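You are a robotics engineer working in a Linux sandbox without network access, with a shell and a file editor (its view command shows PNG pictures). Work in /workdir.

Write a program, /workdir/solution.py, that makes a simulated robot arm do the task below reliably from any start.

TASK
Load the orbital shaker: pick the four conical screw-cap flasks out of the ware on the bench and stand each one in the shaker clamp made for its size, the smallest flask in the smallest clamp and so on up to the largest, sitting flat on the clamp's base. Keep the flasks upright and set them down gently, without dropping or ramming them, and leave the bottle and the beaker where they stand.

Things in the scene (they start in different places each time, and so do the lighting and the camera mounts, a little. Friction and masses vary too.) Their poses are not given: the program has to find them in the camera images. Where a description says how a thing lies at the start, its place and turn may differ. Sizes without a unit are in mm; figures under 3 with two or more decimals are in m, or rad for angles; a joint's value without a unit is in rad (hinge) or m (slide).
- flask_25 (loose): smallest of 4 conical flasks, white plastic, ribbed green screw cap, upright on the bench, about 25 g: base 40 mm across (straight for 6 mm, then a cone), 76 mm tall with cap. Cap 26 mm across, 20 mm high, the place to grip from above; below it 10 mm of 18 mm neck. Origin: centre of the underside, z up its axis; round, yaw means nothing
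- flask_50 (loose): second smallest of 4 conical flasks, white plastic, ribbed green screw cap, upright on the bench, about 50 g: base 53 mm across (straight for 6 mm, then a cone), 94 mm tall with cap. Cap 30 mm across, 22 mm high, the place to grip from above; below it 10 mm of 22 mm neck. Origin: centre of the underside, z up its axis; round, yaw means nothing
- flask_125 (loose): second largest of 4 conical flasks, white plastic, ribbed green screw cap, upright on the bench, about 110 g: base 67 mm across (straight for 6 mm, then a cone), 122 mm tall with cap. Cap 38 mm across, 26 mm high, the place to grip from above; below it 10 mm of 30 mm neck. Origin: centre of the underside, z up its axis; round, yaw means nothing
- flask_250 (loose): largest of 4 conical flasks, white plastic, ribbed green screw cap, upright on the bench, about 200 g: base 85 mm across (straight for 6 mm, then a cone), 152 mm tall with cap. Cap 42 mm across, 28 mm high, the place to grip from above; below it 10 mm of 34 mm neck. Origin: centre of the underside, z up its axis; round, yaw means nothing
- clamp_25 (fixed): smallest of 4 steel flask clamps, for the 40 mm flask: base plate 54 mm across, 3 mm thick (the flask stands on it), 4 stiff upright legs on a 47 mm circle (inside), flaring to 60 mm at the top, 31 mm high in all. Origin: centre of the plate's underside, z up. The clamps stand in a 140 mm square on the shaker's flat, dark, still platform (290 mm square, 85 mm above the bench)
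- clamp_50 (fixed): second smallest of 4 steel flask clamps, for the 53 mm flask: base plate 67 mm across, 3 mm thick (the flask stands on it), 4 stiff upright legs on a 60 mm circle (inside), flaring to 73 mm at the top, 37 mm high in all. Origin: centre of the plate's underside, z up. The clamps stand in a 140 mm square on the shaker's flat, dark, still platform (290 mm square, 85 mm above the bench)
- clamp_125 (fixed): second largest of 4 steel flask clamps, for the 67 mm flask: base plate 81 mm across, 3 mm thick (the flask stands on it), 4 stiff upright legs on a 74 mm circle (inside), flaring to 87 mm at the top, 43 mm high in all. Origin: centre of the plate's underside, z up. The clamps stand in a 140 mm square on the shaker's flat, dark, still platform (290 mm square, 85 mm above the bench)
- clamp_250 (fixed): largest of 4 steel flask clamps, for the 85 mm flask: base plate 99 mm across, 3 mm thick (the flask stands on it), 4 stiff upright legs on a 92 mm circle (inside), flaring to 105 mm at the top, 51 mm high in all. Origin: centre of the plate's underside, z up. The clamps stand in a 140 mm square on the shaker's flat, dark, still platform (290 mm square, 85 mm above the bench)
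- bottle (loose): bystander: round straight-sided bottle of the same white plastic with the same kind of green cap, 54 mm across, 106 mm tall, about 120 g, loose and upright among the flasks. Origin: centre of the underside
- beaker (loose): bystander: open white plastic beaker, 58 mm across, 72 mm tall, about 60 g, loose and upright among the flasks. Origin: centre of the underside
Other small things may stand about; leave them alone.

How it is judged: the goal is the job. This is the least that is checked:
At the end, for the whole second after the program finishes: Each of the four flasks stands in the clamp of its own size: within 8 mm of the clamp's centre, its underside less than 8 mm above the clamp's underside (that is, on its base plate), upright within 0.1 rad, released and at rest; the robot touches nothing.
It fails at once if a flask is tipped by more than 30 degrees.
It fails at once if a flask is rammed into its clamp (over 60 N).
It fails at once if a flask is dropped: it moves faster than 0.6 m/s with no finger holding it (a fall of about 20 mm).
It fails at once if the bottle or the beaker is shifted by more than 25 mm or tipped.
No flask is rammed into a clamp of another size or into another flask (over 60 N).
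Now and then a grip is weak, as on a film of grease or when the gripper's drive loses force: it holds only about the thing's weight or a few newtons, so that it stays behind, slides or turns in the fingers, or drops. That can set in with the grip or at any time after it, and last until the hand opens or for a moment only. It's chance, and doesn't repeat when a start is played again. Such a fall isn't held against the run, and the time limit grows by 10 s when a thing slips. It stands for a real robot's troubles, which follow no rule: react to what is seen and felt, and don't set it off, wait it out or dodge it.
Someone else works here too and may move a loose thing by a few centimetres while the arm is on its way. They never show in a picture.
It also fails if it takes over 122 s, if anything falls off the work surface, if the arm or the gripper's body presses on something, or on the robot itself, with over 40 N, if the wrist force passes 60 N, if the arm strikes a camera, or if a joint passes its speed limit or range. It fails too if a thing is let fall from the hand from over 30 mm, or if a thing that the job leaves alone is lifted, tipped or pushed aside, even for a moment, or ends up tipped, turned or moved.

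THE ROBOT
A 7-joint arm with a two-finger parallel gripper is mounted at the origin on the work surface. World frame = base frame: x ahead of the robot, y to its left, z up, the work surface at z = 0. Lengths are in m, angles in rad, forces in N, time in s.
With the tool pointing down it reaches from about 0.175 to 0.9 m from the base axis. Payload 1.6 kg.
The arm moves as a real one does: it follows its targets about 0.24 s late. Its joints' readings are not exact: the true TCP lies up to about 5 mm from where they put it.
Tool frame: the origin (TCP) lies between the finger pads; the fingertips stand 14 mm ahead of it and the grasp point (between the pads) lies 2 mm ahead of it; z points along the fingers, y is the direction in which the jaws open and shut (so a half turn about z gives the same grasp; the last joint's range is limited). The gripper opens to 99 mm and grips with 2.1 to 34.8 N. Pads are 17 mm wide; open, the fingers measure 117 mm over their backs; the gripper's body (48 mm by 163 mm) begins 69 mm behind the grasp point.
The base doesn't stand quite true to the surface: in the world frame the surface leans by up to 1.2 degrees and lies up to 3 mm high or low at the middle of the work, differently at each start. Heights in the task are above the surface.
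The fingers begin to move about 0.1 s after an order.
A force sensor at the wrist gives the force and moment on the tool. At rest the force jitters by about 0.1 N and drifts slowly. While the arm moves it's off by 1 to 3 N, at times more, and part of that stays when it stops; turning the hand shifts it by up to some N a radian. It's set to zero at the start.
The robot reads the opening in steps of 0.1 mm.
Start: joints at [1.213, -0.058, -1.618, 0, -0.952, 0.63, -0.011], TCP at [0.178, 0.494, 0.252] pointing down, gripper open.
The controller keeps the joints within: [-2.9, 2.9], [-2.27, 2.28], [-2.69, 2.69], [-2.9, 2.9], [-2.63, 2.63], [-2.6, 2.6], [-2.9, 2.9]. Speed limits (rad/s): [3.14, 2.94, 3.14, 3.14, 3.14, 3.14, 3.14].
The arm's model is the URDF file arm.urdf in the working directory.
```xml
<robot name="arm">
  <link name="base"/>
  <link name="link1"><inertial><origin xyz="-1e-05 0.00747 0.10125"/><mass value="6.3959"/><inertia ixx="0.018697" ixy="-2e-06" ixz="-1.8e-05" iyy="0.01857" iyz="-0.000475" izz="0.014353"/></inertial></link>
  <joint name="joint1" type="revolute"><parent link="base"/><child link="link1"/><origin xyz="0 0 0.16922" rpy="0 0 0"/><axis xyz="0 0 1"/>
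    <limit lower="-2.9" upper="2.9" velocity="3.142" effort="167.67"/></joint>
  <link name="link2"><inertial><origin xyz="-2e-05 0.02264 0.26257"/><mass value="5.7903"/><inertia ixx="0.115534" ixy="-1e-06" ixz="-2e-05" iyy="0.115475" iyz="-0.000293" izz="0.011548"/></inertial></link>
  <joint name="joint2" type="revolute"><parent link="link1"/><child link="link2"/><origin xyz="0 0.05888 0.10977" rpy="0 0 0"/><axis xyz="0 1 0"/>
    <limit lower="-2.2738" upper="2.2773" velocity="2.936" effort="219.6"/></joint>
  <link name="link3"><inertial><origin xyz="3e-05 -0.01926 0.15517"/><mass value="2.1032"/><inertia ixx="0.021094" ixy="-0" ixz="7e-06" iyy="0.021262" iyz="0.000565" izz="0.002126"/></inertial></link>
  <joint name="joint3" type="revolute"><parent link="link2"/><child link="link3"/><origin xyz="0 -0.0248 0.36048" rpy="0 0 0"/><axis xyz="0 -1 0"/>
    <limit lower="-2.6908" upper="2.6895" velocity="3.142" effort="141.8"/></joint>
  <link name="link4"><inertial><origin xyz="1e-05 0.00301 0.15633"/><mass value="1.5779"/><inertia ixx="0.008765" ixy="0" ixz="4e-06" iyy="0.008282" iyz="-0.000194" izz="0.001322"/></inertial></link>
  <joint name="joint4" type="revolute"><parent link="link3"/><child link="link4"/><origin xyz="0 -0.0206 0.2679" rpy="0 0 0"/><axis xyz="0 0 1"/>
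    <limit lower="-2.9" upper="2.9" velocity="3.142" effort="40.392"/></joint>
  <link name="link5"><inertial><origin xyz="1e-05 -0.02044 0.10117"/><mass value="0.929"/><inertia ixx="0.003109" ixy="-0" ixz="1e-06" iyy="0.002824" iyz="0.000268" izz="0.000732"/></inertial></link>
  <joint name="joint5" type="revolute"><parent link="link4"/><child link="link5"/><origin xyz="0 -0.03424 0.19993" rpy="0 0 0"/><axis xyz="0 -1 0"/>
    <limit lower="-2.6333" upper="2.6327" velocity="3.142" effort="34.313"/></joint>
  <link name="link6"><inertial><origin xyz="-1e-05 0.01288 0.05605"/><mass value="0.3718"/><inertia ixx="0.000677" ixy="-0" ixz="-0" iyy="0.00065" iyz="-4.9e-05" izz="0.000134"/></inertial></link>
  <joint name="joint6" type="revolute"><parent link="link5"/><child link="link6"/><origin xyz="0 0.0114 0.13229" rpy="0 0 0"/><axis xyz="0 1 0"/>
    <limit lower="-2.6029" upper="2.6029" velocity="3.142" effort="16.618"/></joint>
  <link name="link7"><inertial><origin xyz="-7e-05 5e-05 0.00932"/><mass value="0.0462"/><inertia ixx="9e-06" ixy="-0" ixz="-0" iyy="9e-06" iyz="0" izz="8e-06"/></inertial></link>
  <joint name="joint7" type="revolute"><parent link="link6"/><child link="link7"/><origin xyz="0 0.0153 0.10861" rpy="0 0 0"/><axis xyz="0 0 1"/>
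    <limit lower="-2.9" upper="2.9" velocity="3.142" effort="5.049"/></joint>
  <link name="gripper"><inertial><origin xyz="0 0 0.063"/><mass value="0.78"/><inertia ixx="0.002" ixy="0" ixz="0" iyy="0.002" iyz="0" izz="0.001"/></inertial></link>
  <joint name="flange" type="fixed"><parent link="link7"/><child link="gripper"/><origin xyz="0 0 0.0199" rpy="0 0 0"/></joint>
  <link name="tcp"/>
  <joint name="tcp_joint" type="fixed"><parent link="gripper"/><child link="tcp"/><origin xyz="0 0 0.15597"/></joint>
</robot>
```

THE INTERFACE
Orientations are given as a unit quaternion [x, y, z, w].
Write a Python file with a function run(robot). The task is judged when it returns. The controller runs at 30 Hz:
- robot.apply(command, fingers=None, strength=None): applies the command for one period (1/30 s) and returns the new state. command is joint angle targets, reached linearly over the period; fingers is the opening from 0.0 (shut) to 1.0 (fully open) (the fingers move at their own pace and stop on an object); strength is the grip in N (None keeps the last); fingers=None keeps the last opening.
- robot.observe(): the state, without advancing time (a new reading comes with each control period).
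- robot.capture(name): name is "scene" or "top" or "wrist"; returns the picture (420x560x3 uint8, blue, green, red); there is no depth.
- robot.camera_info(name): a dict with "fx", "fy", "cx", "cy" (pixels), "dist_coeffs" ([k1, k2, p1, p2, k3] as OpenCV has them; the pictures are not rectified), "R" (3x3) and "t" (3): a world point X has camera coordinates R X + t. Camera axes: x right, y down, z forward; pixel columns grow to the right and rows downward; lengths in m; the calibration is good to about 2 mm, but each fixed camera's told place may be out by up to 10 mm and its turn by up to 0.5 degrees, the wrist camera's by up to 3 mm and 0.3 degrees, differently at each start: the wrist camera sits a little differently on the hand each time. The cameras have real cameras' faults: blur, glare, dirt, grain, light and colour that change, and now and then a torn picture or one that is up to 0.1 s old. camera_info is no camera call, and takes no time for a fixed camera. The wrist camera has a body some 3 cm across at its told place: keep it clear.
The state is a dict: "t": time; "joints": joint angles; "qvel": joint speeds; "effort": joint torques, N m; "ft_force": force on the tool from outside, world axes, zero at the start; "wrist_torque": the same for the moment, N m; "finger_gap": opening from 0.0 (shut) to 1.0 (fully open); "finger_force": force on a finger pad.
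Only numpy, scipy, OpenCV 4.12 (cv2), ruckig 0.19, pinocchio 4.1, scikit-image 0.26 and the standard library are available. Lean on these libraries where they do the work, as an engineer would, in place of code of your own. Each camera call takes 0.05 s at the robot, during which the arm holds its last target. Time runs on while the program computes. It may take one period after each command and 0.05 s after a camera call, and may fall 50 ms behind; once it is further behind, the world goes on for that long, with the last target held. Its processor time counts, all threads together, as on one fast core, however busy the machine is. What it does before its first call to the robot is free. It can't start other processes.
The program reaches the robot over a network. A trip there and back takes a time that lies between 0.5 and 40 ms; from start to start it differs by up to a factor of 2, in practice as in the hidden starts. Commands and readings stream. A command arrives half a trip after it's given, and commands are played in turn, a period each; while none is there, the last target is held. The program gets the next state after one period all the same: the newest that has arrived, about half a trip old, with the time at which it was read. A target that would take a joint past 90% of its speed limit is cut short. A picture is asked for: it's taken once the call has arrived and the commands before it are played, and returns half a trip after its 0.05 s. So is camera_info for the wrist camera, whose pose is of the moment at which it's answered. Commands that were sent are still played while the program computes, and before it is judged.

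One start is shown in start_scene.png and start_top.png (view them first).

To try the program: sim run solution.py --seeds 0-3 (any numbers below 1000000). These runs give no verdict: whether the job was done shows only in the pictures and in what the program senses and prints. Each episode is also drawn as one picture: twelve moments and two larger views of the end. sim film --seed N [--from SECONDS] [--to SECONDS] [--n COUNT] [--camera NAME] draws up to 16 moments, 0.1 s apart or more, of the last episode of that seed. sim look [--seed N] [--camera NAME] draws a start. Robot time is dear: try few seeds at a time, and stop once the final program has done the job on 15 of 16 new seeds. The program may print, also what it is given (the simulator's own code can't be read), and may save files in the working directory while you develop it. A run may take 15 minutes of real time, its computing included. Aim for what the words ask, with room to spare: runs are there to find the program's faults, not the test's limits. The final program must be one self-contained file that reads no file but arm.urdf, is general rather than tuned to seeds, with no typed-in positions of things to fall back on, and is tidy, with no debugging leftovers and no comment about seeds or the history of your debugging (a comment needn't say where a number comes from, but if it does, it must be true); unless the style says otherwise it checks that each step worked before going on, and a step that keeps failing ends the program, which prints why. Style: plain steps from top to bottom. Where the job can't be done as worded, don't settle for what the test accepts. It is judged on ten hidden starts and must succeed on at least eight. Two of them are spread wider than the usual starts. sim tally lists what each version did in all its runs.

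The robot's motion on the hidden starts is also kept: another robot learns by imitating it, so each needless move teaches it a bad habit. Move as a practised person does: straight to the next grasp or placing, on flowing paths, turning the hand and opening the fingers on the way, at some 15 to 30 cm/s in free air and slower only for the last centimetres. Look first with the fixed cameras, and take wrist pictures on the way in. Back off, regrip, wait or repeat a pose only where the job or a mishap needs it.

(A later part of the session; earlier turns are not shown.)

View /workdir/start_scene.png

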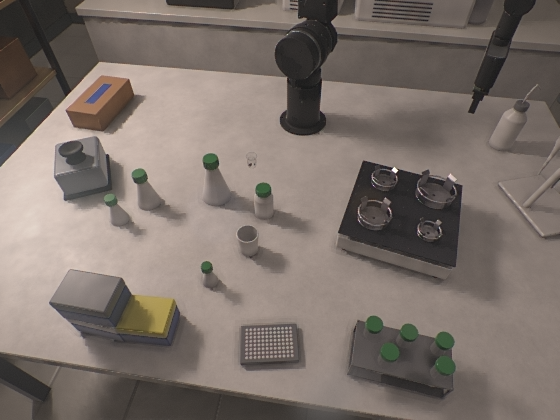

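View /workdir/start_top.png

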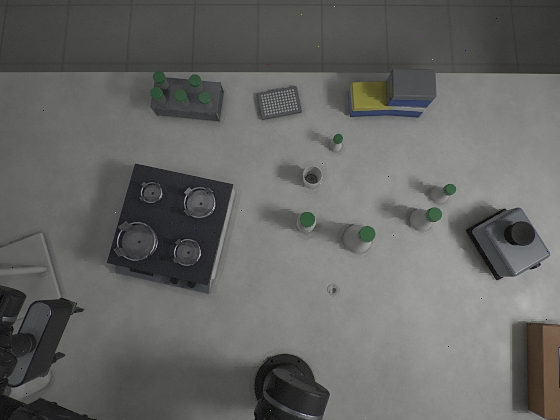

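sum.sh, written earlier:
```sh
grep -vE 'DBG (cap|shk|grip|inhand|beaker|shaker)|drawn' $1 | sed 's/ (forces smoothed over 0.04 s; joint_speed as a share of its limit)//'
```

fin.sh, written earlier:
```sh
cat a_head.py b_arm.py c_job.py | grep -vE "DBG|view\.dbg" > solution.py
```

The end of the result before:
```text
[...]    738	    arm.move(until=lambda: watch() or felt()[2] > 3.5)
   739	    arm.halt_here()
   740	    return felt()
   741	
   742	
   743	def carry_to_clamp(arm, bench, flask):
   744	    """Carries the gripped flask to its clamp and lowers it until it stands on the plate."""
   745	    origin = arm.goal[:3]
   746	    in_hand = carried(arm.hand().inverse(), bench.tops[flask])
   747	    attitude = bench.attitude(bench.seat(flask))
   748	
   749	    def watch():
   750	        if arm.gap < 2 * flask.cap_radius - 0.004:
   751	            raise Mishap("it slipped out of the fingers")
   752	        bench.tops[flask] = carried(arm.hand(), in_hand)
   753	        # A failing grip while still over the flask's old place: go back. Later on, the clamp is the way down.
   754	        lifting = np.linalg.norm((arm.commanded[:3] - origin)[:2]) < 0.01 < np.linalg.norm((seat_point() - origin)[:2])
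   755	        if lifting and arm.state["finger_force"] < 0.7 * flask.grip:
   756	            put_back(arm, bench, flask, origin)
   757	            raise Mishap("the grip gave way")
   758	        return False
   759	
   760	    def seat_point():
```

```bash
cd /workdir; python - <<'E'
def sub(fn,pairs):
    s=open(fn).read()
    for a,b in pairs:
        assert a in s,a
        s=s.replace(a,b)
    open(fn,'w').write(s)
sub('c_job.py',[
('''    if off_centre() > 0.005 or arm.goal[2] > target[2] + headroom:
        if off_centre() > 0.015 or arm.goal[2] < target[2] + headroom + 0.005:
            start = np.append(arm.goal[:2], max(arm.goal[2], target[2] + headroom + 0.03))
            add_crossing(arm, bench, flask, start, target + bench.up * (headroom + HOVER), grasp_attitude(arm, bench, flask, 0.03))
            arm.move(until=lambda: np.linalg.norm((arm.tcp - target)[:2]) < 0.2 and arm.tcp[2] > start[2] - 0.03 or not arm.legs)
        arm.opening = opening_for(flask)
''','''    arm.opening = opening_for(flask)
    # After a mishap the hand may be over the cap, or round it, already.
    round_cap = off_centre() < 0.005 and arm.goal[2] < target[2] + headroom
    over_cap = off_centre() < 0.015 and arm.goal[2] > target[2] + headroom + 0.005
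    if not (round_cap or over_cap):
        start = np.append(arm.goal[:2], max(arm.goal[2], target[2] + headroom + 0.03))
        hover = target + bench.up * (headroom + HOVER)
        add_crossing(arm, bench, flask, start, hover, grasp_attitude(arm, bench, flask, 0.03))
    if not round_cap:
'''),
("def grip(arm, flask):\n",'def grip(arm, flask):\n    """Closes the fingers, and checks that they hold the right cap firmly."""\n'),
("def let_go(arm, flask):\n",'def let_go(arm, flask):\n    """Opens the fingers until they are clear of the cap."""\n'),
("target, watch=lambda: False):\n    \"\"\"Lowers","target, watch):\n    \"\"\"Lowers"),
('''        found += [(carried(shaker, spot + UP * ware.clamp_height), ware.radius + 0.01) for ware, spot in self.spots.items()]
        found += [(top, 0.01) for top in carried(shaker, [PLATFORM_HALF * d / np.abs(d).max() for d in circle(1.0, 64)])]
''','''        for ware, spot in self.spots.items():
            found.append((carried(shaker, spot + UP * ware.clamp_height), ware.radius + 0.01))
        for direction in circle(1.0, 64):
            found.append((carried(shaker, PLATFORM_HALF * direction / np.abs(direction).max()), 0.01))
'''),
('''        if (shaker := measure_shaker(view, bench.shaker, FIRST_SPREAD if first else LATER_SPREAD, empty, 0.6)) is not None:
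''','''        shaker = measure_shaker(view, bench.shaker, FIRST_SPREAD if first else LATER_SPREAD, empty, 0.6)
        if shaker is not None:
'''),
('''    add_crossing(arm, bench, flask, lifted, seat_point() + bench.up * (flask.clamp_height + HOVER), attitude, hanging)
''','''    hover = seat_point() + bench.up * (flask.clamp_height + HOVER)
    add_crossing(arm, bench, flask, lifted, hover, attitude, hanging)
'''),
('''        lifting = np.linalg.norm((arm.commanded[:3] - origin)[:2]) < 0.01 < np.linalg.norm((seat_point() - origin)[:2])
''','''        lifting = apart(arm.commanded, origin) < 0.01 < apart(seat_point(), origin)
'''),
('''        arm.move(until=lambda: watch() or (arm.tcp[2] - target[2] < headroom + height
                                           and np.linalg.norm((arm.tcp - target)[:2]) < 0.04))
''','''        arm.move(until=lambda: watch() or (arm.tcp[2] - target[2] < headroom + height and apart(arm.tcp, target) < 0.04))
'''),
("np.linalg.norm((arm.tcp - target)[:2]) < 0.014","apart(arm.tcp, target) < 0.014"),
("np.linalg.norm((arm.goal[:3] - grasp_point())[:2])","apart(arm.goal, grasp_point())"),
("np.linalg.norm((cap - last)[:2])","apart(cap, last)"),
("np.linalg.norm((end - start)[:2])","apart(end, start)"),
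('''    """Brings the TCP down towards target, where something stands that is cleared headroom above it. At each of
    heights over that, look() gives a better target or None. Returns the target once the last look bears it
    out, with the hand still on its way; None if no look does."""''','''    """Brings the TCP down towards target; until headroom above it, the hand is clear of what stands there.
    At each of heights over that level, look() gives a better target or None. Returns the target once the
    last look bears it out, with the hand still on its way; None if no look does."""'''),
])
sub('a_head.py',[
("# ---------------------------------------------------------------- pictures",'''def apart(a, b):
    """The distance between two points as seen from above."""
    return np.linalg.norm(a[:2] - b[:2])


# ---------------------------------------------------------------- pictures'''),
('''    count, labels, stats, _ = cv2.connectedComponentsWithStats(cv2.morphologyEx(np.uint8(green > 0.45), cv2.MORPH_OPEN, square))
''','''    mask = cv2.morphologyEx(np.uint8(green > 0.45), cv2.MORPH_OPEN, square)
    count, labels, stats, _ = cv2.connectedComponentsWithStats(mask)
'''),
('''            steps = fading * np.maximum(np.gradient(sample(plain, across), axis=1), -np.gradient(sample(g, across), axis=1))
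''','''            lighter, darker = (np.gradient(sample(channel, across), axis=1) for channel in (plain, -g))
            steps = fading * np.maximum(lighter, darker)
'''),
('''                seen = spot + SHAKER_STEP * np.array([peak(patch.max(axis=1))[0] - span, peak(patch.max(axis=0))[0] - span, 0])
''','''                cell = np.array([peak(patch.max(axis=other))[0] for other in (1, 0)])
                seen = spot + SHAKER_STEP * np.append(cell - span, 0)
'''),
('''None if too little of it shows,
    or if a smaller share of the marks than agreement fits."""''','''None if too little of it shows, or if the share of the marks
    that fit is less than agreement."""'''),
('''        marks = []
''','''        marks = []   # where it is seen (x, y, z), its axis, its true coordinate and height, its weight
'''),
('''            return sample(grey, view.project(carried(frame_of(shaker), spot + UP * z + circle(flask.radius + margin, 60))))
''','''            ring = spot + UP * z + circle(flask.radius + margin, 60)
            return sample(grey, view.project(carried(frame_of(shaker), ring)))

'''),
('''        inner, wire, outer = (seen(margin, 0.6 * flask.clamp_height - PLATE_THICKNESS) for margin in (0.0045, 0.0075, 0.0105))
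        table[i, j] = np.mean(np.clip(plate, -0.25, 0.25) + np.clip(wire - outer, -0.3, 0.3) + np.clip(wire - np.maximum(inner, outer), 0, 0.3))
''','''        wire_height = 0.6 * flask.clamp_height - PLATE_THICKNESS
        inner, wire, outer = (seen(margin, wire_height) for margin in (0.0045, 0.0075, 0.0105))
        table[i, j] = np.mean(np.clip(plate, -0.25, 0.25) + np.clip(wire - outer, -0.3, 0.3)
                              + np.clip(wire - np.maximum(inner, outer), 0, 0.3))
'''),
])
E
cat > inj.py <<'E'

_mc=measure_cap; _ms=measure_shaker; _cur={}
_load=load
def load(arm,bench,flask):
    _cur.update(f=flask,arm=arm,n=0,m=0); _load(arm,bench,flask)
def measure_cap(view,ware,guess,reach,others):
    c=_mc(view,ware,guess,reach,others); _cur['n']+=1
    if c is not None and _cur['n']<=2 and ware==FLASKS[1]: c=c+_cur['arm'].hand().rotation[:,1]*.03
    return c
def measure_shaker(view,guess,spread,*a):
    s=_ms(view,guess,FIRST_SPREAD if 'f' in _cur else spread,*a)
    if s is not None and _cur.get('f')==FLASKS[2]:
        _cur['m']+=1
        if _cur['m']<=2: s[:3]=carried(frame_of(s),[.009,.009,0])
    return s
E
cat a_head.py b_arm.py c_job.py inj.py z_log.py > e.py; sim run e.py --seeds 0-0 > o3.txt; sh sum.sh o3.txt
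```

```text
seed 0: ran (47.81 s, 0.63 s of it while the program computed)
  peaks: {'wrist_N': 27.66, 'joint_speed': 0.32}
  printed:
    DBG ware 10 -1.19 -6.52 -2.63 [-0.002 -0.02   0.028  0.033 -0.015]
    DBG sizes [0.4  0.46 0.3  0.32] 0.5208414942026138
    DBG touch [0.6 0.1 1.1] [-0.6  1.3  5.1] 11.475
    DBG seat [-0.3  1.8 -0.6] 11.7333
    flask_125: a finger met something
    DBG t 15.3917
    DBG seat [  33.5 -681.3  -97.6] 15.4917
    DBG halt 15.6
    DBG touch [-0.1  0.3 -8.1] [-0.1 -0.5  2.6] 24.4333
    DBG seat [-0.   0.7 -1.3] 24.7
    flask_50: the grip gave way
    DBG t 29.1167
    DBG seat [ -94.4 -264.   -89.2] 29.375
    DBG halt 32.3
    DBG touch [-1.1 -1.  29.2] [-2.7 -0.6  6.1] 33.8667
    DBG touch [ 0.1 -0.2 -0.8] [1.9 0.2 3.6] 36.275
    DBG seat [-3.8 -0.7 -1. ] 36.5417
    DBG touch [ 0.6  0.2 -1.8] [-0.6  0.3  5.1] 45.375
    DBG seat [2.3 0.9 0.5] 45.6333
    All four flasks stand in their clamps.
    log L25523_16413 t 46.5
1 run
```

```bash
cd /workdir; python t2.py L25523_16413 17.5 24.8 5; grep -A12 'halt 15.6' o3.txt | cut -c1-130
```

```text
cap wrist 17.5667 17.625 [ 549.6 -459.8  106.7]
17.658 [ 550.  -459.7  103.9] [ 549.6 -459.8  106.1] [ 2.8 -7.4 -0.7] [-280.8 -107.6   79.9] 74.0 0.0
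17.825 [ 550.  -459.7  103.9] [ 549.8 -460.   104.8] [ 3.3 -7.6 -0.3] [-266.3  -99.6   74.7] 59.4 0.0
17.992 [ 550.  -459.7  104.1] [ 549.9 -460.1  104.6] [ 3.2 -7.2  1. ] [-280.   -71.    75.8] 37.2 22.0
18.158 [ 550.  -459.7  110.5] [ 550.  -460.1  104.6] [ 3.  -7.6  0.9] [-339.2  -12.9   72.3] 37.2 22.0
18.325 [ 550.  -459.7  139.4] [ 548.9 -459.   107.2] [ 3.7 -7.8 -1.8] [-283.3 -110.6   86.5] 37.2 22.0
18.492 [ 550.  -459.7  183.4] [ 549.4 -459.2  129.5] [ 3.3 -7.6 -2.4] [-265.  -128.2   75.5] 37.2 22.0
18.658 [ 549.9 -458.2  227.2] [ 550.7 -460.3  169.3] [ 3.9 -7.7 -2.6] [-269.9 -120.4   78. ] 37.2 22.0
18.825 [ 548.8 -436.   255.2] [ 551.3 -459.   211.4] [ 3.  -5.7 -1.1] [-314.7 -114.4   73.8] 37.2 22.0
18.992 [ 546.8 -393.9  267.9] [ 550.3 -442.9  242.3] [ 3.5 -9.3 -2. ] [-336.3 -118.7   75.5] 37.2 22.0
19.158 [ 544.7 -350.5  279.6] [ 548.2 -408.4  261.7] [ 2.  -8.  -0.6] [-275.4 -120.7   75.5] 37.2 22.0
19.325 [ 542.6 -307.1  291.3] [ 546.2 -367.2  276.1] [ 3.8 -8.2 -2.2] [-256.8 -126.1   69.7] 37.2 22.0
19.492 [ 540.5 -263.7  303. ] [ 544.2 -324.3  288.5] [ 4.4 -7.1 -1.9] [-238.8 -141.8   67.2] 37.2 22.0
19.658 [ 538.4 -220.3  314.6] [ 542.  -281.   300.2] [ 3.2 -5.2 -1.7] [-218.4 -118.7   64.3] 37.2 22.0
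19.825 [ 536.2 -176.9  326.3] [ 539.9 -237.6  311.9] [ 3.2 -6.6 -2.4] [-221.2 -146.4   57.4] 37.2 22.0
19.992 [ 534.1 -133.5  338. ] [ 537.8 -194.3  323.5] [ 5.  -6.  -1.3] [-224.1 -135.5   59.1] 37.4 14.7
20.158 [532.  -90.1 349.7] [ 535.9 -151.   335.1] [ 4.2 -7.3 -1.1] [-197.  -147.4   57.6] 37.4 14.2
20.325 [529.9 -46.7 361.4] [ 533.7 -107.7  346.7] [ 4.8 -4.7 -2.2] [-178.7 -146.6   51.9] 37.4 14.2
20.492 [527.8  -3.2 372.8] [531.3 -64.3 357.8] [ 2.4 -4.7 -1.9] [-169.7 -131.2   47.5] 37.4 14.2
20.658 [525.7  40.9 379.3] [529.1 -21.  368.9] [ 4.6 -4.9 -2.5] [-152.  -154.5   48.8] 37.4 14.2
20.825 [523.5  85.7 379.9] [527.2  22.7 377. ] [ 3.  -4.4 -1.4] [-149.3 -147.9   51.4] 37.4 14.2
20.992 [521.3 130.4 379.1] [524.4  67.1 380.3] [ 3.4 -4.9 -1.2] [-148.8 -130.4   38.9] 37.4 14.2
21.158 [519.4 169.5 364.6] [522.2 111.3 380.2] [ 4.6 -3.  -0.6] [-101.  -138.8   30.5] 37.4 14.2
21.325 [517.9 201.6 335.2] [520.7 152.2 370.8] [ 3.9 -3.1 -0.6] [ -87.1 -131.8   26.9] 37.4 14.2
21.492 [517.  218.  308.2] [518.7 186.5 347.8] [ 2.4 -2.1 -1.9] [ -55.5 -118.    29.4] 37.4 14.2
21.658 [516.8 219.4 285.5] [517.5 208.4 320.2] [ 3.  -0.5 -2.1] [ -21.4 -119.4   25.1] 37.4 14.2
21.825 [516.8 219.7 270.3] [517.  216.  295.6] [ 4.6 -2.1 -1.8] [ -85.3 -110.3   25.3] 37.4 14.2
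21.992 [516.7 219.8 260.2] [516.9 218.2 277.9] [ 3.1 -2.3 -0.9] [ -81.9 -117.3   20.5] 37.4 14.2
cap wrist 22.0583 22.1167 [517.  219.  268.5]
22.200 [516.6 220.  254.2] [516.9 219.3 263.2] [ 3.3 -1.9 -2.2] [ -79.8 -110.    25.6] 37.4 14.2
22.367 [516.2 221.2 244.2] [517.  219.9 256.6] [ 3.3 -1.  -1.1] [ -77.9 -122.3   28.7] 37.4 14.2
22.533 [515.9 221.9 234.2] [516.6 220.8 248. ] [ 3.4 -2.  -1.3] [ -94.  -112.5   29.8] 37.4 14.2
22.700 [515.8 222.1 224.2] [516.1 221.6 238. ] [ 3.4 -1.9 -1.2] [ -86.9 -120.7   28. ] 37.4 14.2
22.867 [515.8 222.3 214.3] [515.9 222.  228.1] [ 4.1 -1.  -1.4] [ -72.6 -107.7   25.7] 37.4 14.2
23.033 [515.7 222.4 207.4] [515.8 222.1 218.3] [ 2.7 -2.3 -1.1] [-109.2 -112.7   18.2] 37.4 14.2
23.200 [515.7 222.4 204.8] [515.7 222.2 210.5] [ 2.3 -1.7 -1.5] [-77.4 -93.2  23.9] 37.4 14.2
23.367 [515.7 222.5 202.8] [515.8 222.4 206.5] [ 3.5 -1.7 -1. ] [ -78.8 -112.8   32.4] 37.4 14.2
23.533 [515.7 222.5 200.8] [515.8 222.5 204.1] [ 3.3 -1.6 -1.6] [ -89.9 -115.5   27.9] 37.4 14.2
23.700 [515.7 222.6 198.8] [515.8 222.5 201.8] [ 2.7 -2.4 -0.9] [ -97.8 -112.2   25.2] 37.4 14.2
23.867 [515.7 222.6 196.8] [516.1 222.9 200.2] [ 2.9 -1.8  1.3] [-46.  -84.5  32.3] 37.4 14.2
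24.033 [515.7 222.6 194.8] [515.9 222.8 198.2] [ 2.9 -1.8  0.8] [-13.2 -94.   34.2] 37.2 14.2
24.200 [515.7 222.7 193.1] [515.7 222.8 195.8] [ 3.4 -1.8  1.4] [ 10.7 -86.7  36.2] 37.2 14.2
24.367 [515.7 222.7 192.5] [515.6 222.8 193.9] [ 3.2 -1.7  1.6] [  5.5 -90.6  35.5] 37.2 14.2
24.533 [515.6 222.8 193.4] [515.6 222.8 192.9] [ 3.  -1.9  1.6] [ 21.2 -76.9  39.7] 37.2 14.2
cap wrist 24.6333 24.7 [515.5 222.7 192.8]
    DBG halt 15.6
    DBG cap flask_125 [ 550.1 -459.9  116.9] [-0.3  0.5 -0.6] 0.89
    DBG cap flask_125 [ 550.4 -460.1  116.5] [ 0.3 -0.2 -0.4] 0.71
    DBG grip 0.03721988498789346 21.9759956211783 17.925
    DBG cap flask_125 [517.7 216.8 284.3] [ 0.6 -2.2  0.3] 0.84
    DBG inhand [  0.1  -1.8 -12.3]
    DBG shk [ 566.1  137.7   89.9   19.7    4.9 -252.8] [-0.3 -0.6 -0.1  1.5 -0.5 -3.9] [41, 37] 1.0 [ 0.2 -0.1  0.1 -0.7] 0.61
    DBG touch [-0.1  0.3 -8.1] [-0.1 -0.5  2.6] 24.4333
    DBG cap flask_125 [516.4 221.3 212.5] [0.1 0.4 6.8] 0.81
    DBG seat [-0.   0.7 -1.3] 24.7
    DBG cap flask_50 [555.3 -77.9  94.6] [1.7 0.9 2.4] 0.99
    DBG cap flask_50 [555.3 -78.   94.7] [ 0.  -0.1  0.1] 0.97
    DBG cap flask_50 [555.3 -78.1  94.6] [-0.  -0.1 -0.1] 0.87
```

```bash
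cd /workdir; sh fin.sh; sed -i 's/total, chosen, worst = min/_, chosen, worst = min/' solution.py; python -m pyflakes solution.py 2>/dev/null; grep -nE "DBG|dbg|seed|print" solution.py; awk 'length>125' solution.py; sim run solution.py --seeds 100-107 | sed 's/ (forces smoothed over 0.04 s; joint_speed as a share of its limit)//'
```

```text
869:            print(f"{flask.name}: {mishap}")
890:        print("All four flasks stand in their clamps.")
892:        print(f"Stopped: {failure}")
seed 100: ran (45.01 s, 0.18 s of it while the program computed)
  peaks: {'wrist_N': 9.91, 'joint_speed': 0.21}
  printed:
    flask_125: the grip gave way
    All four flasks stand in their clamps.
seed 101: ran (38.7 s, 0.33 s of it while the program computed)
  peaks: {'wrist_N': 9.07, 'joint_speed': 0.3}
  printed:
    All four flasks stand in their clamps.
seed 102: ran (45.01 s, 0.34 s of it while the program computed)
  peaks: {'wrist_N': 9.71, 'joint_speed': 0.19}; upsets: ['flask_25 was moved 26 mm at 16.8 s']
  printed:
    All four flasks stand in their clamps.
seed 103: ran (43.1 s, 0.35 s of it while the program computed)
  peaks: {'wrist_N': 9.7, 'joint_speed': 0.21}; upsets: ['flask_25 was moved 18 mm at 5.2 s']
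  printed:
    All four flasks stand in their clamps.
seed 104: ran (42.87 s, 0.31 s of it while the program computed)
  peaks: {'wrist_N': 10.26, 'joint_speed': 0.18}
  printed:
    All four flasks stand in their clamps.
seed 105: ran (38.97 s, 0.31 s of it while the program computed)
  peaks: {'wrist_N': 8.83, 'joint_speed': 0.2}; upsets: ['flask_25 was moved 29 mm at 5.2 s']
  printed:
    All four flasks stand in their clamps.
seed 106: ran (42.29 s, 0.25 s of it while the program computed)
  peaks: {'wrist_N': 7.53, 'joint_speed': 0.17}
  printed:
    All four flasks stand in their clamps.
seed 107: ran (46.4 s, 0.32 s of it while the program computed)
  peaks: {'wrist_N': 11.43, 'joint_speed': 0.23}
  printed:
    flask_125: the grip gave way
    flask_50: the grip gave way
    All four flasks stand in their clamps.
seed 100 drawn, picture: /workdir/pics/film_35_100.png
seed 101 drawn, picture: /workdir/pics/film_35_101.png
seed 102 drawn, picture: /workdir/pics/film_35_102.png
seed 103 drawn, picture: /workdir/pics/film_35_103.png
seed 104 drawn, picture: /workdir/pics/film_35_104.png
seed 105 drawn, picture: /workdir/pics/film_35_105.png
seed 106 drawn, picture: /workdir/pics/film_35_106.png
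seed 107 drawn, picture: /workdir/pics/film_35_107.png
8 run
```

```bash
cd /workdir; sim run solution.py --seeds 108-115 | sed 's/ (forces smoothed over 0.04 s; joint_speed as a share of its limit)//' | grep -v drawn; python - <<'E'
import cv2,glob,numpy as np
for k,r in enumerate((range(100,108),range(108,116))):
    ims=[cv2.resize(cv2.imread(glob.glob(f'pics/film_*_{s}.png')[0])[675:],None,fx=.8,fy=.8) for s in r]
    cv2.imwrite(f'/tmp/e{k}.png',np.vstack([np.hstack(ims[i:i+2]) for i in range(0,8,2)]))
E
sim tally
```

View /tmp/e0.png

View /tmp/e1.png

```text
seed 108: ran (41.62 s, 0.47 s of it while the program computed)
  peaks: {'wrist_N': 9.51, 'joint_speed': 0.19}; upsets: ['flask_25 was moved 27 mm at 5.8 s']
  printed:
    All four flasks stand in their clamps.
seed 109: ran (46.63 s, 0.45 s of it while the program computed)
  peaks: {'wrist_N': 8.23, 'joint_speed': 0.23}
  printed:
    All four flasks stand in their clamps.
seed 110: ran (43.45 s, 0.44 s of it while the program computed)
  peaks: {'wrist_N': 9.13, 'joint_speed': 0.2}
  printed:
    All four flasks stand in their clamps.
seed 111: ran (42.45 s, 0.48 s of it while the program computed)
  peaks: {'wrist_N': 8.23, 'joint_speed': 0.18}
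  printed:
    All four flasks stand in their clamps.
seed 112: ran (40.46 s, 0.22 s of it while the program computed)
  peaks: {'wrist_N': 8.87, 'joint_speed': 0.18}
  printed:
    All four flasks stand in their clamps.
seed 113: ran (41.16 s, 0.35 s of it while the program computed)
  peaks: {'wrist_N': 11.26, 'joint_speed': 0.19}
  printed:
    flask_50: the grip gave way
    All four flasks stand in their clamps.
seed 114: ran (40.91 s, 0.29 s of it while the program computed)
  peaks: {'wrist_N': 9.21, 'joint_speed': 0.2}
  printed:
    All four flasks stand in their clamps.
seed 115: ran (43.91 s, 0.34 s of it while the program computed)
  peaks: {'wrist_N': 10.01, 'joint_speed': 0.19}
  printed:
    All four flasks stand in their clamps.
8 run
version 1, grab.py: 8 runs, on seeds 0-7; peak wrist force 0 N, highest fall 0 mm, largest shift of a thing to be left alone 0 mm
version 2, e.py: 2 runs, on seeds 1-2; peak wrist force 1 N, highest fall 0 mm, largest shift of a thing to be left alone 0 mm
version 3, e.py: 2 runs, on seeds 0-1; peak wrist force 8 N, highest fall 0 mm, largest shift of a thing to be left alone 0 mm
version 4, e.py: 4 runs, on seeds 2-5; peak wrist force 9 N, highest fall 0 mm, largest shift of a thing to be left alone 0 mm
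version 5, e.py: 8 runs, on seeds 10-17; peak wrist force 11 N, highest fall 0 mm, largest shift of a thing to be left alone 0 mm
version 6, e.py: 2 runs, on seeds 16-17; peak wrist force 10 N, highest fall 0 mm, largest shift of a thing to be left alone 0 mm
version 7, e.py: 1 runs, on seeds 0; peak wrist force 28 N, highest fall 0 mm, largest shift of a thing to be left alone 0 mm
version 8, solution.py as it stands: 16 runs, on seeds 100-115; peak wrist force 11 N, highest fall 0 mm, largest shift of a thing to be left alone 0 mm
```

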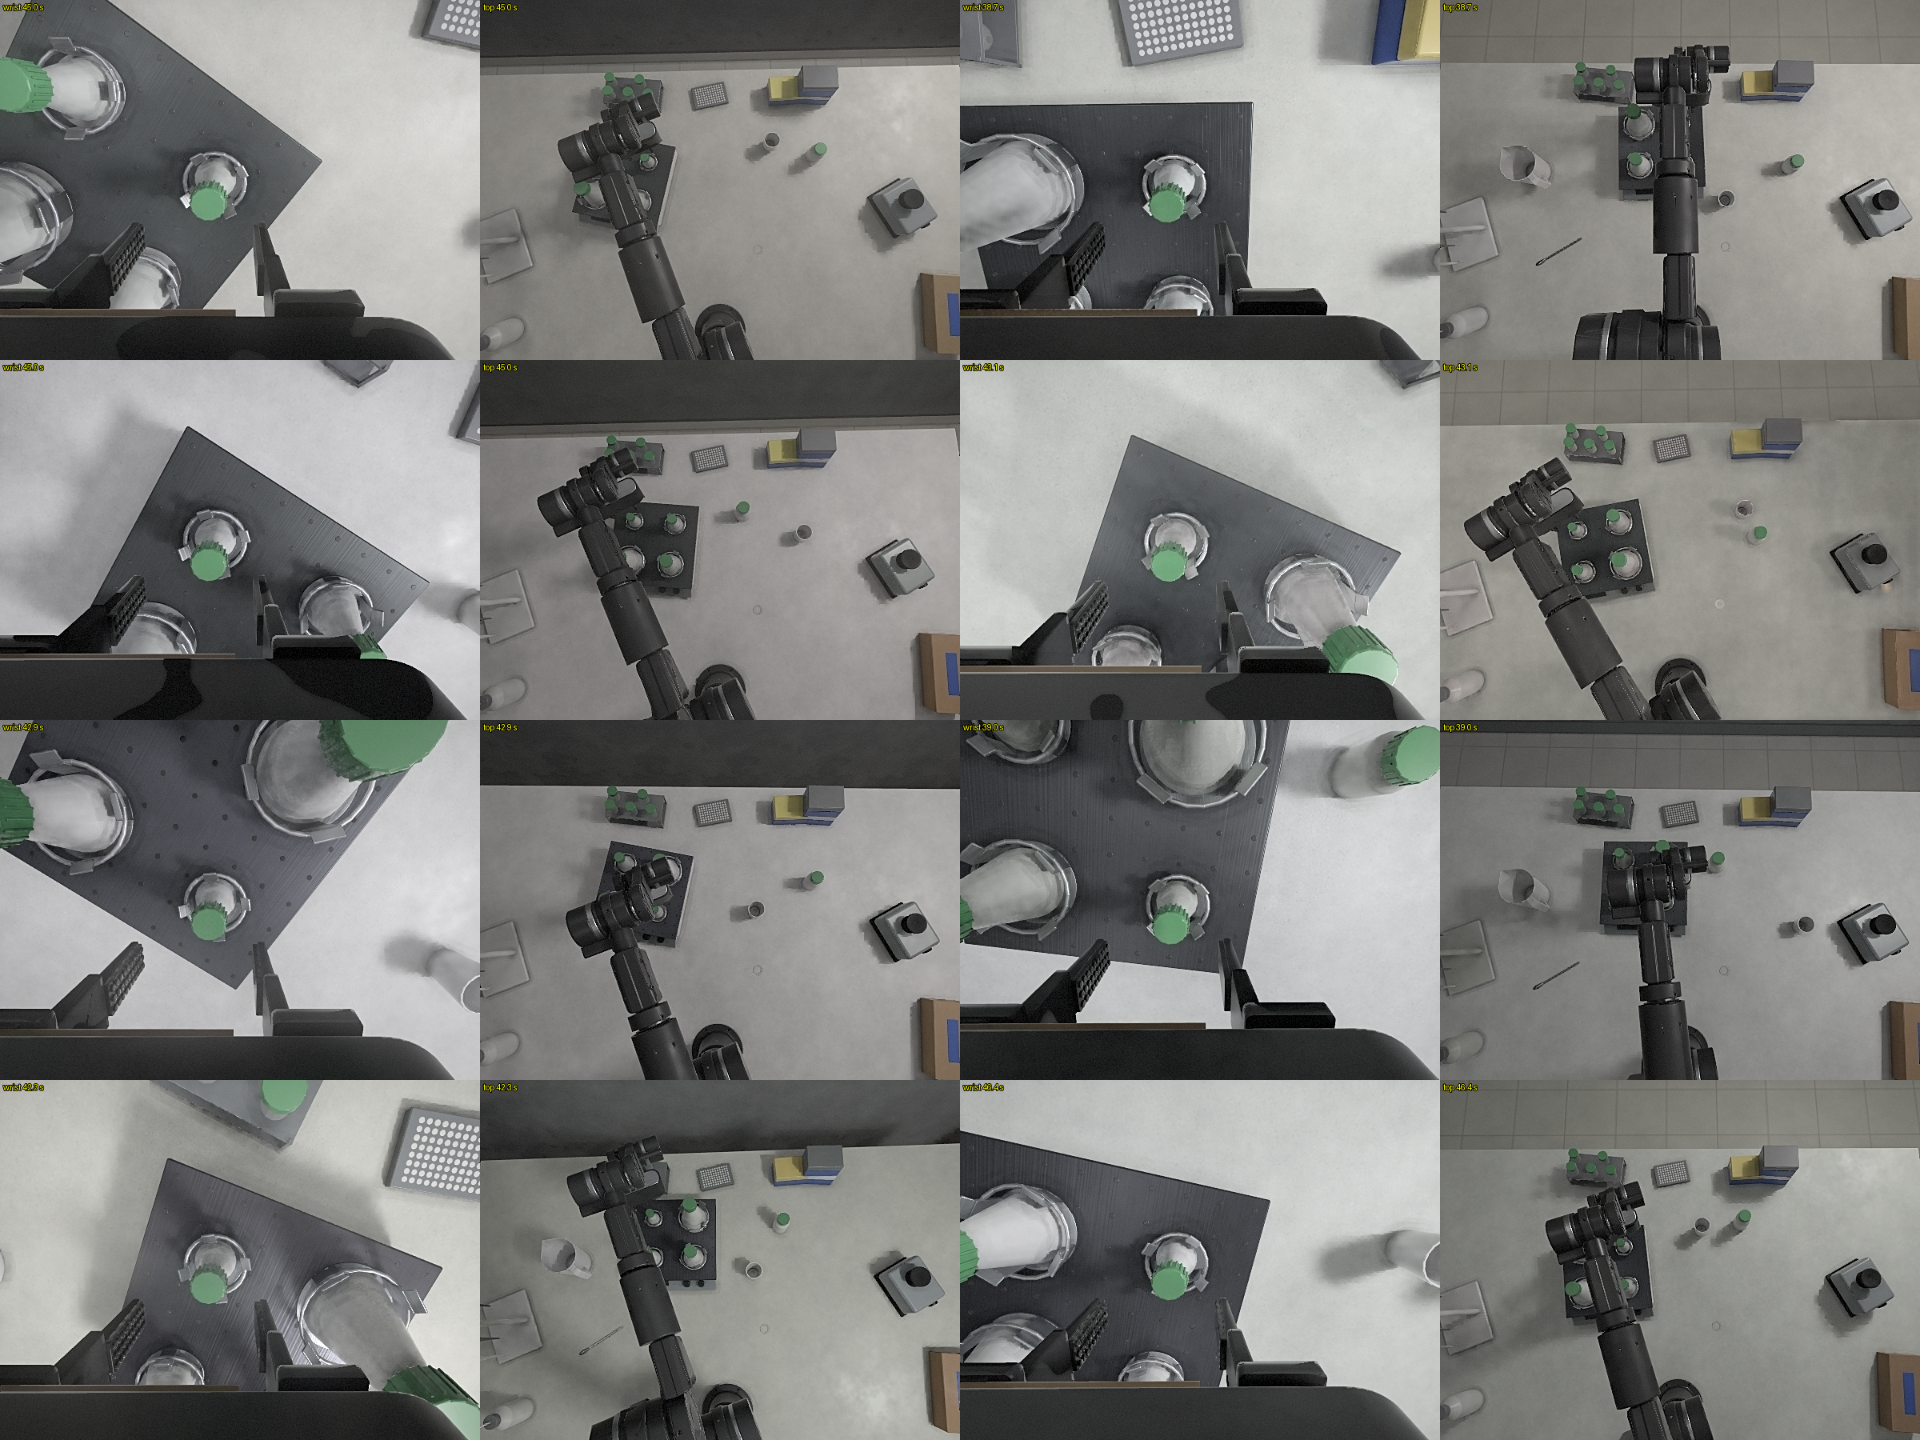

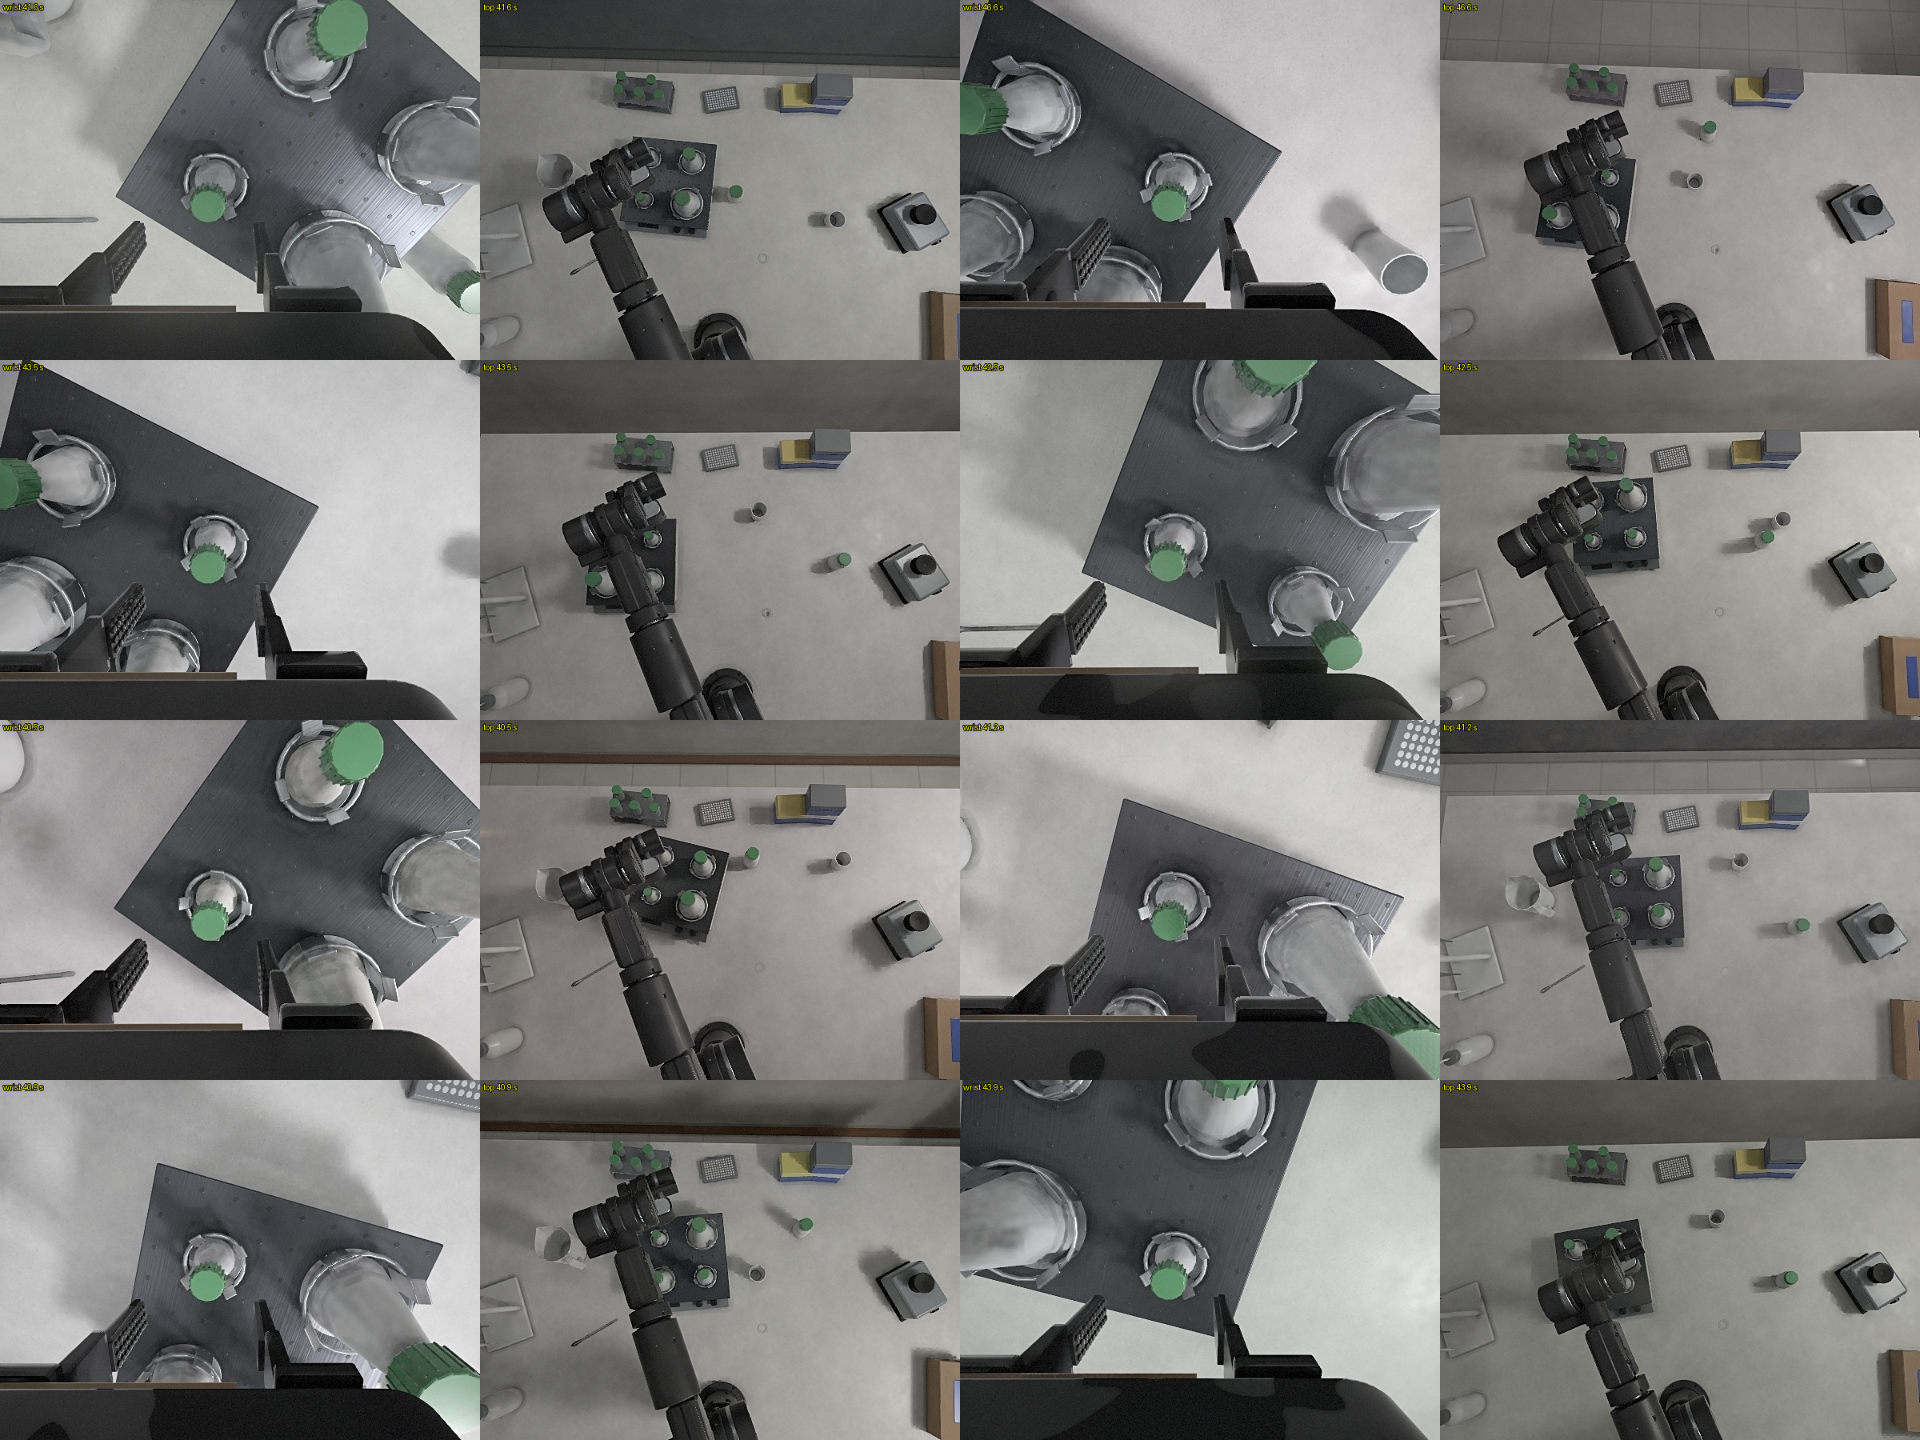

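```bash
cd /workdir; mkdir -p /tmp/dev; for f in *; do case $f in solution.py|arm.urdf|pics|start_*.png) ;; *) mv $f /tmp/dev/;; esac; done; ls; sim tally | tail -1; sed -n '1,45p;852,895p' solution.py
```

```text
arm.urdf
pics
solution.py
start_scene.png
start_top.png
version 8, solution.py as it stands: 16 runs, on seeds 100-115; peak wrist force 11 N, highest fall 0 mm, largest shift of a thing to be left alone 0 mm
"""Load the orbital shaker: stand four conical flasks in the clamps of their sizes.

The fixed cameras tell which flask is which and roughly where everything is. The wrist camera measures the
shaker in passing, and each cap and clamp again on the way down to it. The flasks are set down by feel.
"""
import itertools
from collections import deque, namedtuple

import cv2
import numpy as np
import pinocchio as pin
from scipy.ndimage import map_coordinates, maximum_filter
from scipy.optimize import least_squares, linear_sum_assignment

cv2.setNumThreads(1)

# ---------------------------------------------------------------- the things (m, N)

Ware = namedtuple("Ware", "name radius height cap_radius cap_height clamp_height grip")
FLASKS = [  # largest first: then nothing still on the bench reaches up to the gripper's body
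    Ware("flask_250", 0.0425, 0.152, 0.021, 0.028, 0.051, 26.0),
    Ware("flask_125", 0.0335, 0.122, 0.019, 0.026, 0.043, 22.0),
    Ware("flask_50", 0.0265, 0.094, 0.015, 0.022, 0.037, 18.0),
    Ware("flask_25", 0.020, 0.076, 0.013, 0.020, 0.031, 16.0),
]
BOTTLE = Ware("bottle", 0.027, 0.106, 0.021, 0.020, None, None)
BEAKER = Ware("beaker", 0.029, 0.072, None, None, None, None)

PLATE_TOP = 0.088       # a clamp's base plate above the bench
PLATE_THICKNESS = 0.003
PLATE_MARGIN = 0.007    # the plate's radius less its flask's
PLATFORM_HALF = 0.145
CLAMP_SPOTS = 0.070 * np.array([[1, 1, 0], [-1, 1, 0], [-1, -1, 0], [1, -1, 0]])

PERIOD = 1 / 30
CAMERA_CALL = 0.05
FULL_OPENING = 0.099
FINGERTIP = 0.014       # ahead of the TCP
GRIP_DEPTH = 0.013      # of the TCP below the top of a gripped cap
UP = np.array([0.0, 0.0, 1.0])


class StepFailed(Exception):
    """A step that cannot be made to work; its text says why."""

        if found:
            bench.tops[flask] = min(found, key=lambda cap: apart(cap, last))
            return
    raise StepFailed(f"{flask.name} is not to be seen standing upright near where it was")


def load(arm, bench, flask):
    """Stands one flask in its clamp, with a new grasp after each mishap."""
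    for _ in range(TRIES):
        try:
            reach_for(arm, bench, flask)
            grip(arm, flask)
            carry_to_clamp(arm, bench, flask)
            let_go(arm, flask)
            if not see_cap(arm, bench, flask, 0.03) or not bench.seated(flask):
                raise Mishap("it is not seen standing in its clamp")
        except Mishap as mishap:
            print(f"{flask.name}: {mishap}")
            arm.halt()
            let_go(arm, flask)
            find_again(arm, bench, flask)
        if bench.seated(flask):
            return
    raise StepFailed(f"{flask.name} is not in its clamp after {TRIES} tries")


def run(robot):
    arm = Arm(robot)
    try:
        top, scene = fixed_view(robot, "top"), fixed_view(robot, "scene")
        tops = find_caps(top, scene)
        tops[BEAKER] = find_beaker(top, list(tops.values()))
        bench = Bench(tops, find_shaker(top))
        survey(arm, bench)
        for flask in FLASKS:
            load(arm, bench, flask)
        arm.add(arm.goal[:3] + UP * 0.07, 0.2)
        arm.move(within=0.005)
        print("All four flasks stand in their clamps.")
    except StepFailed as failure:
        print(f"Stopped: {failure}")
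```

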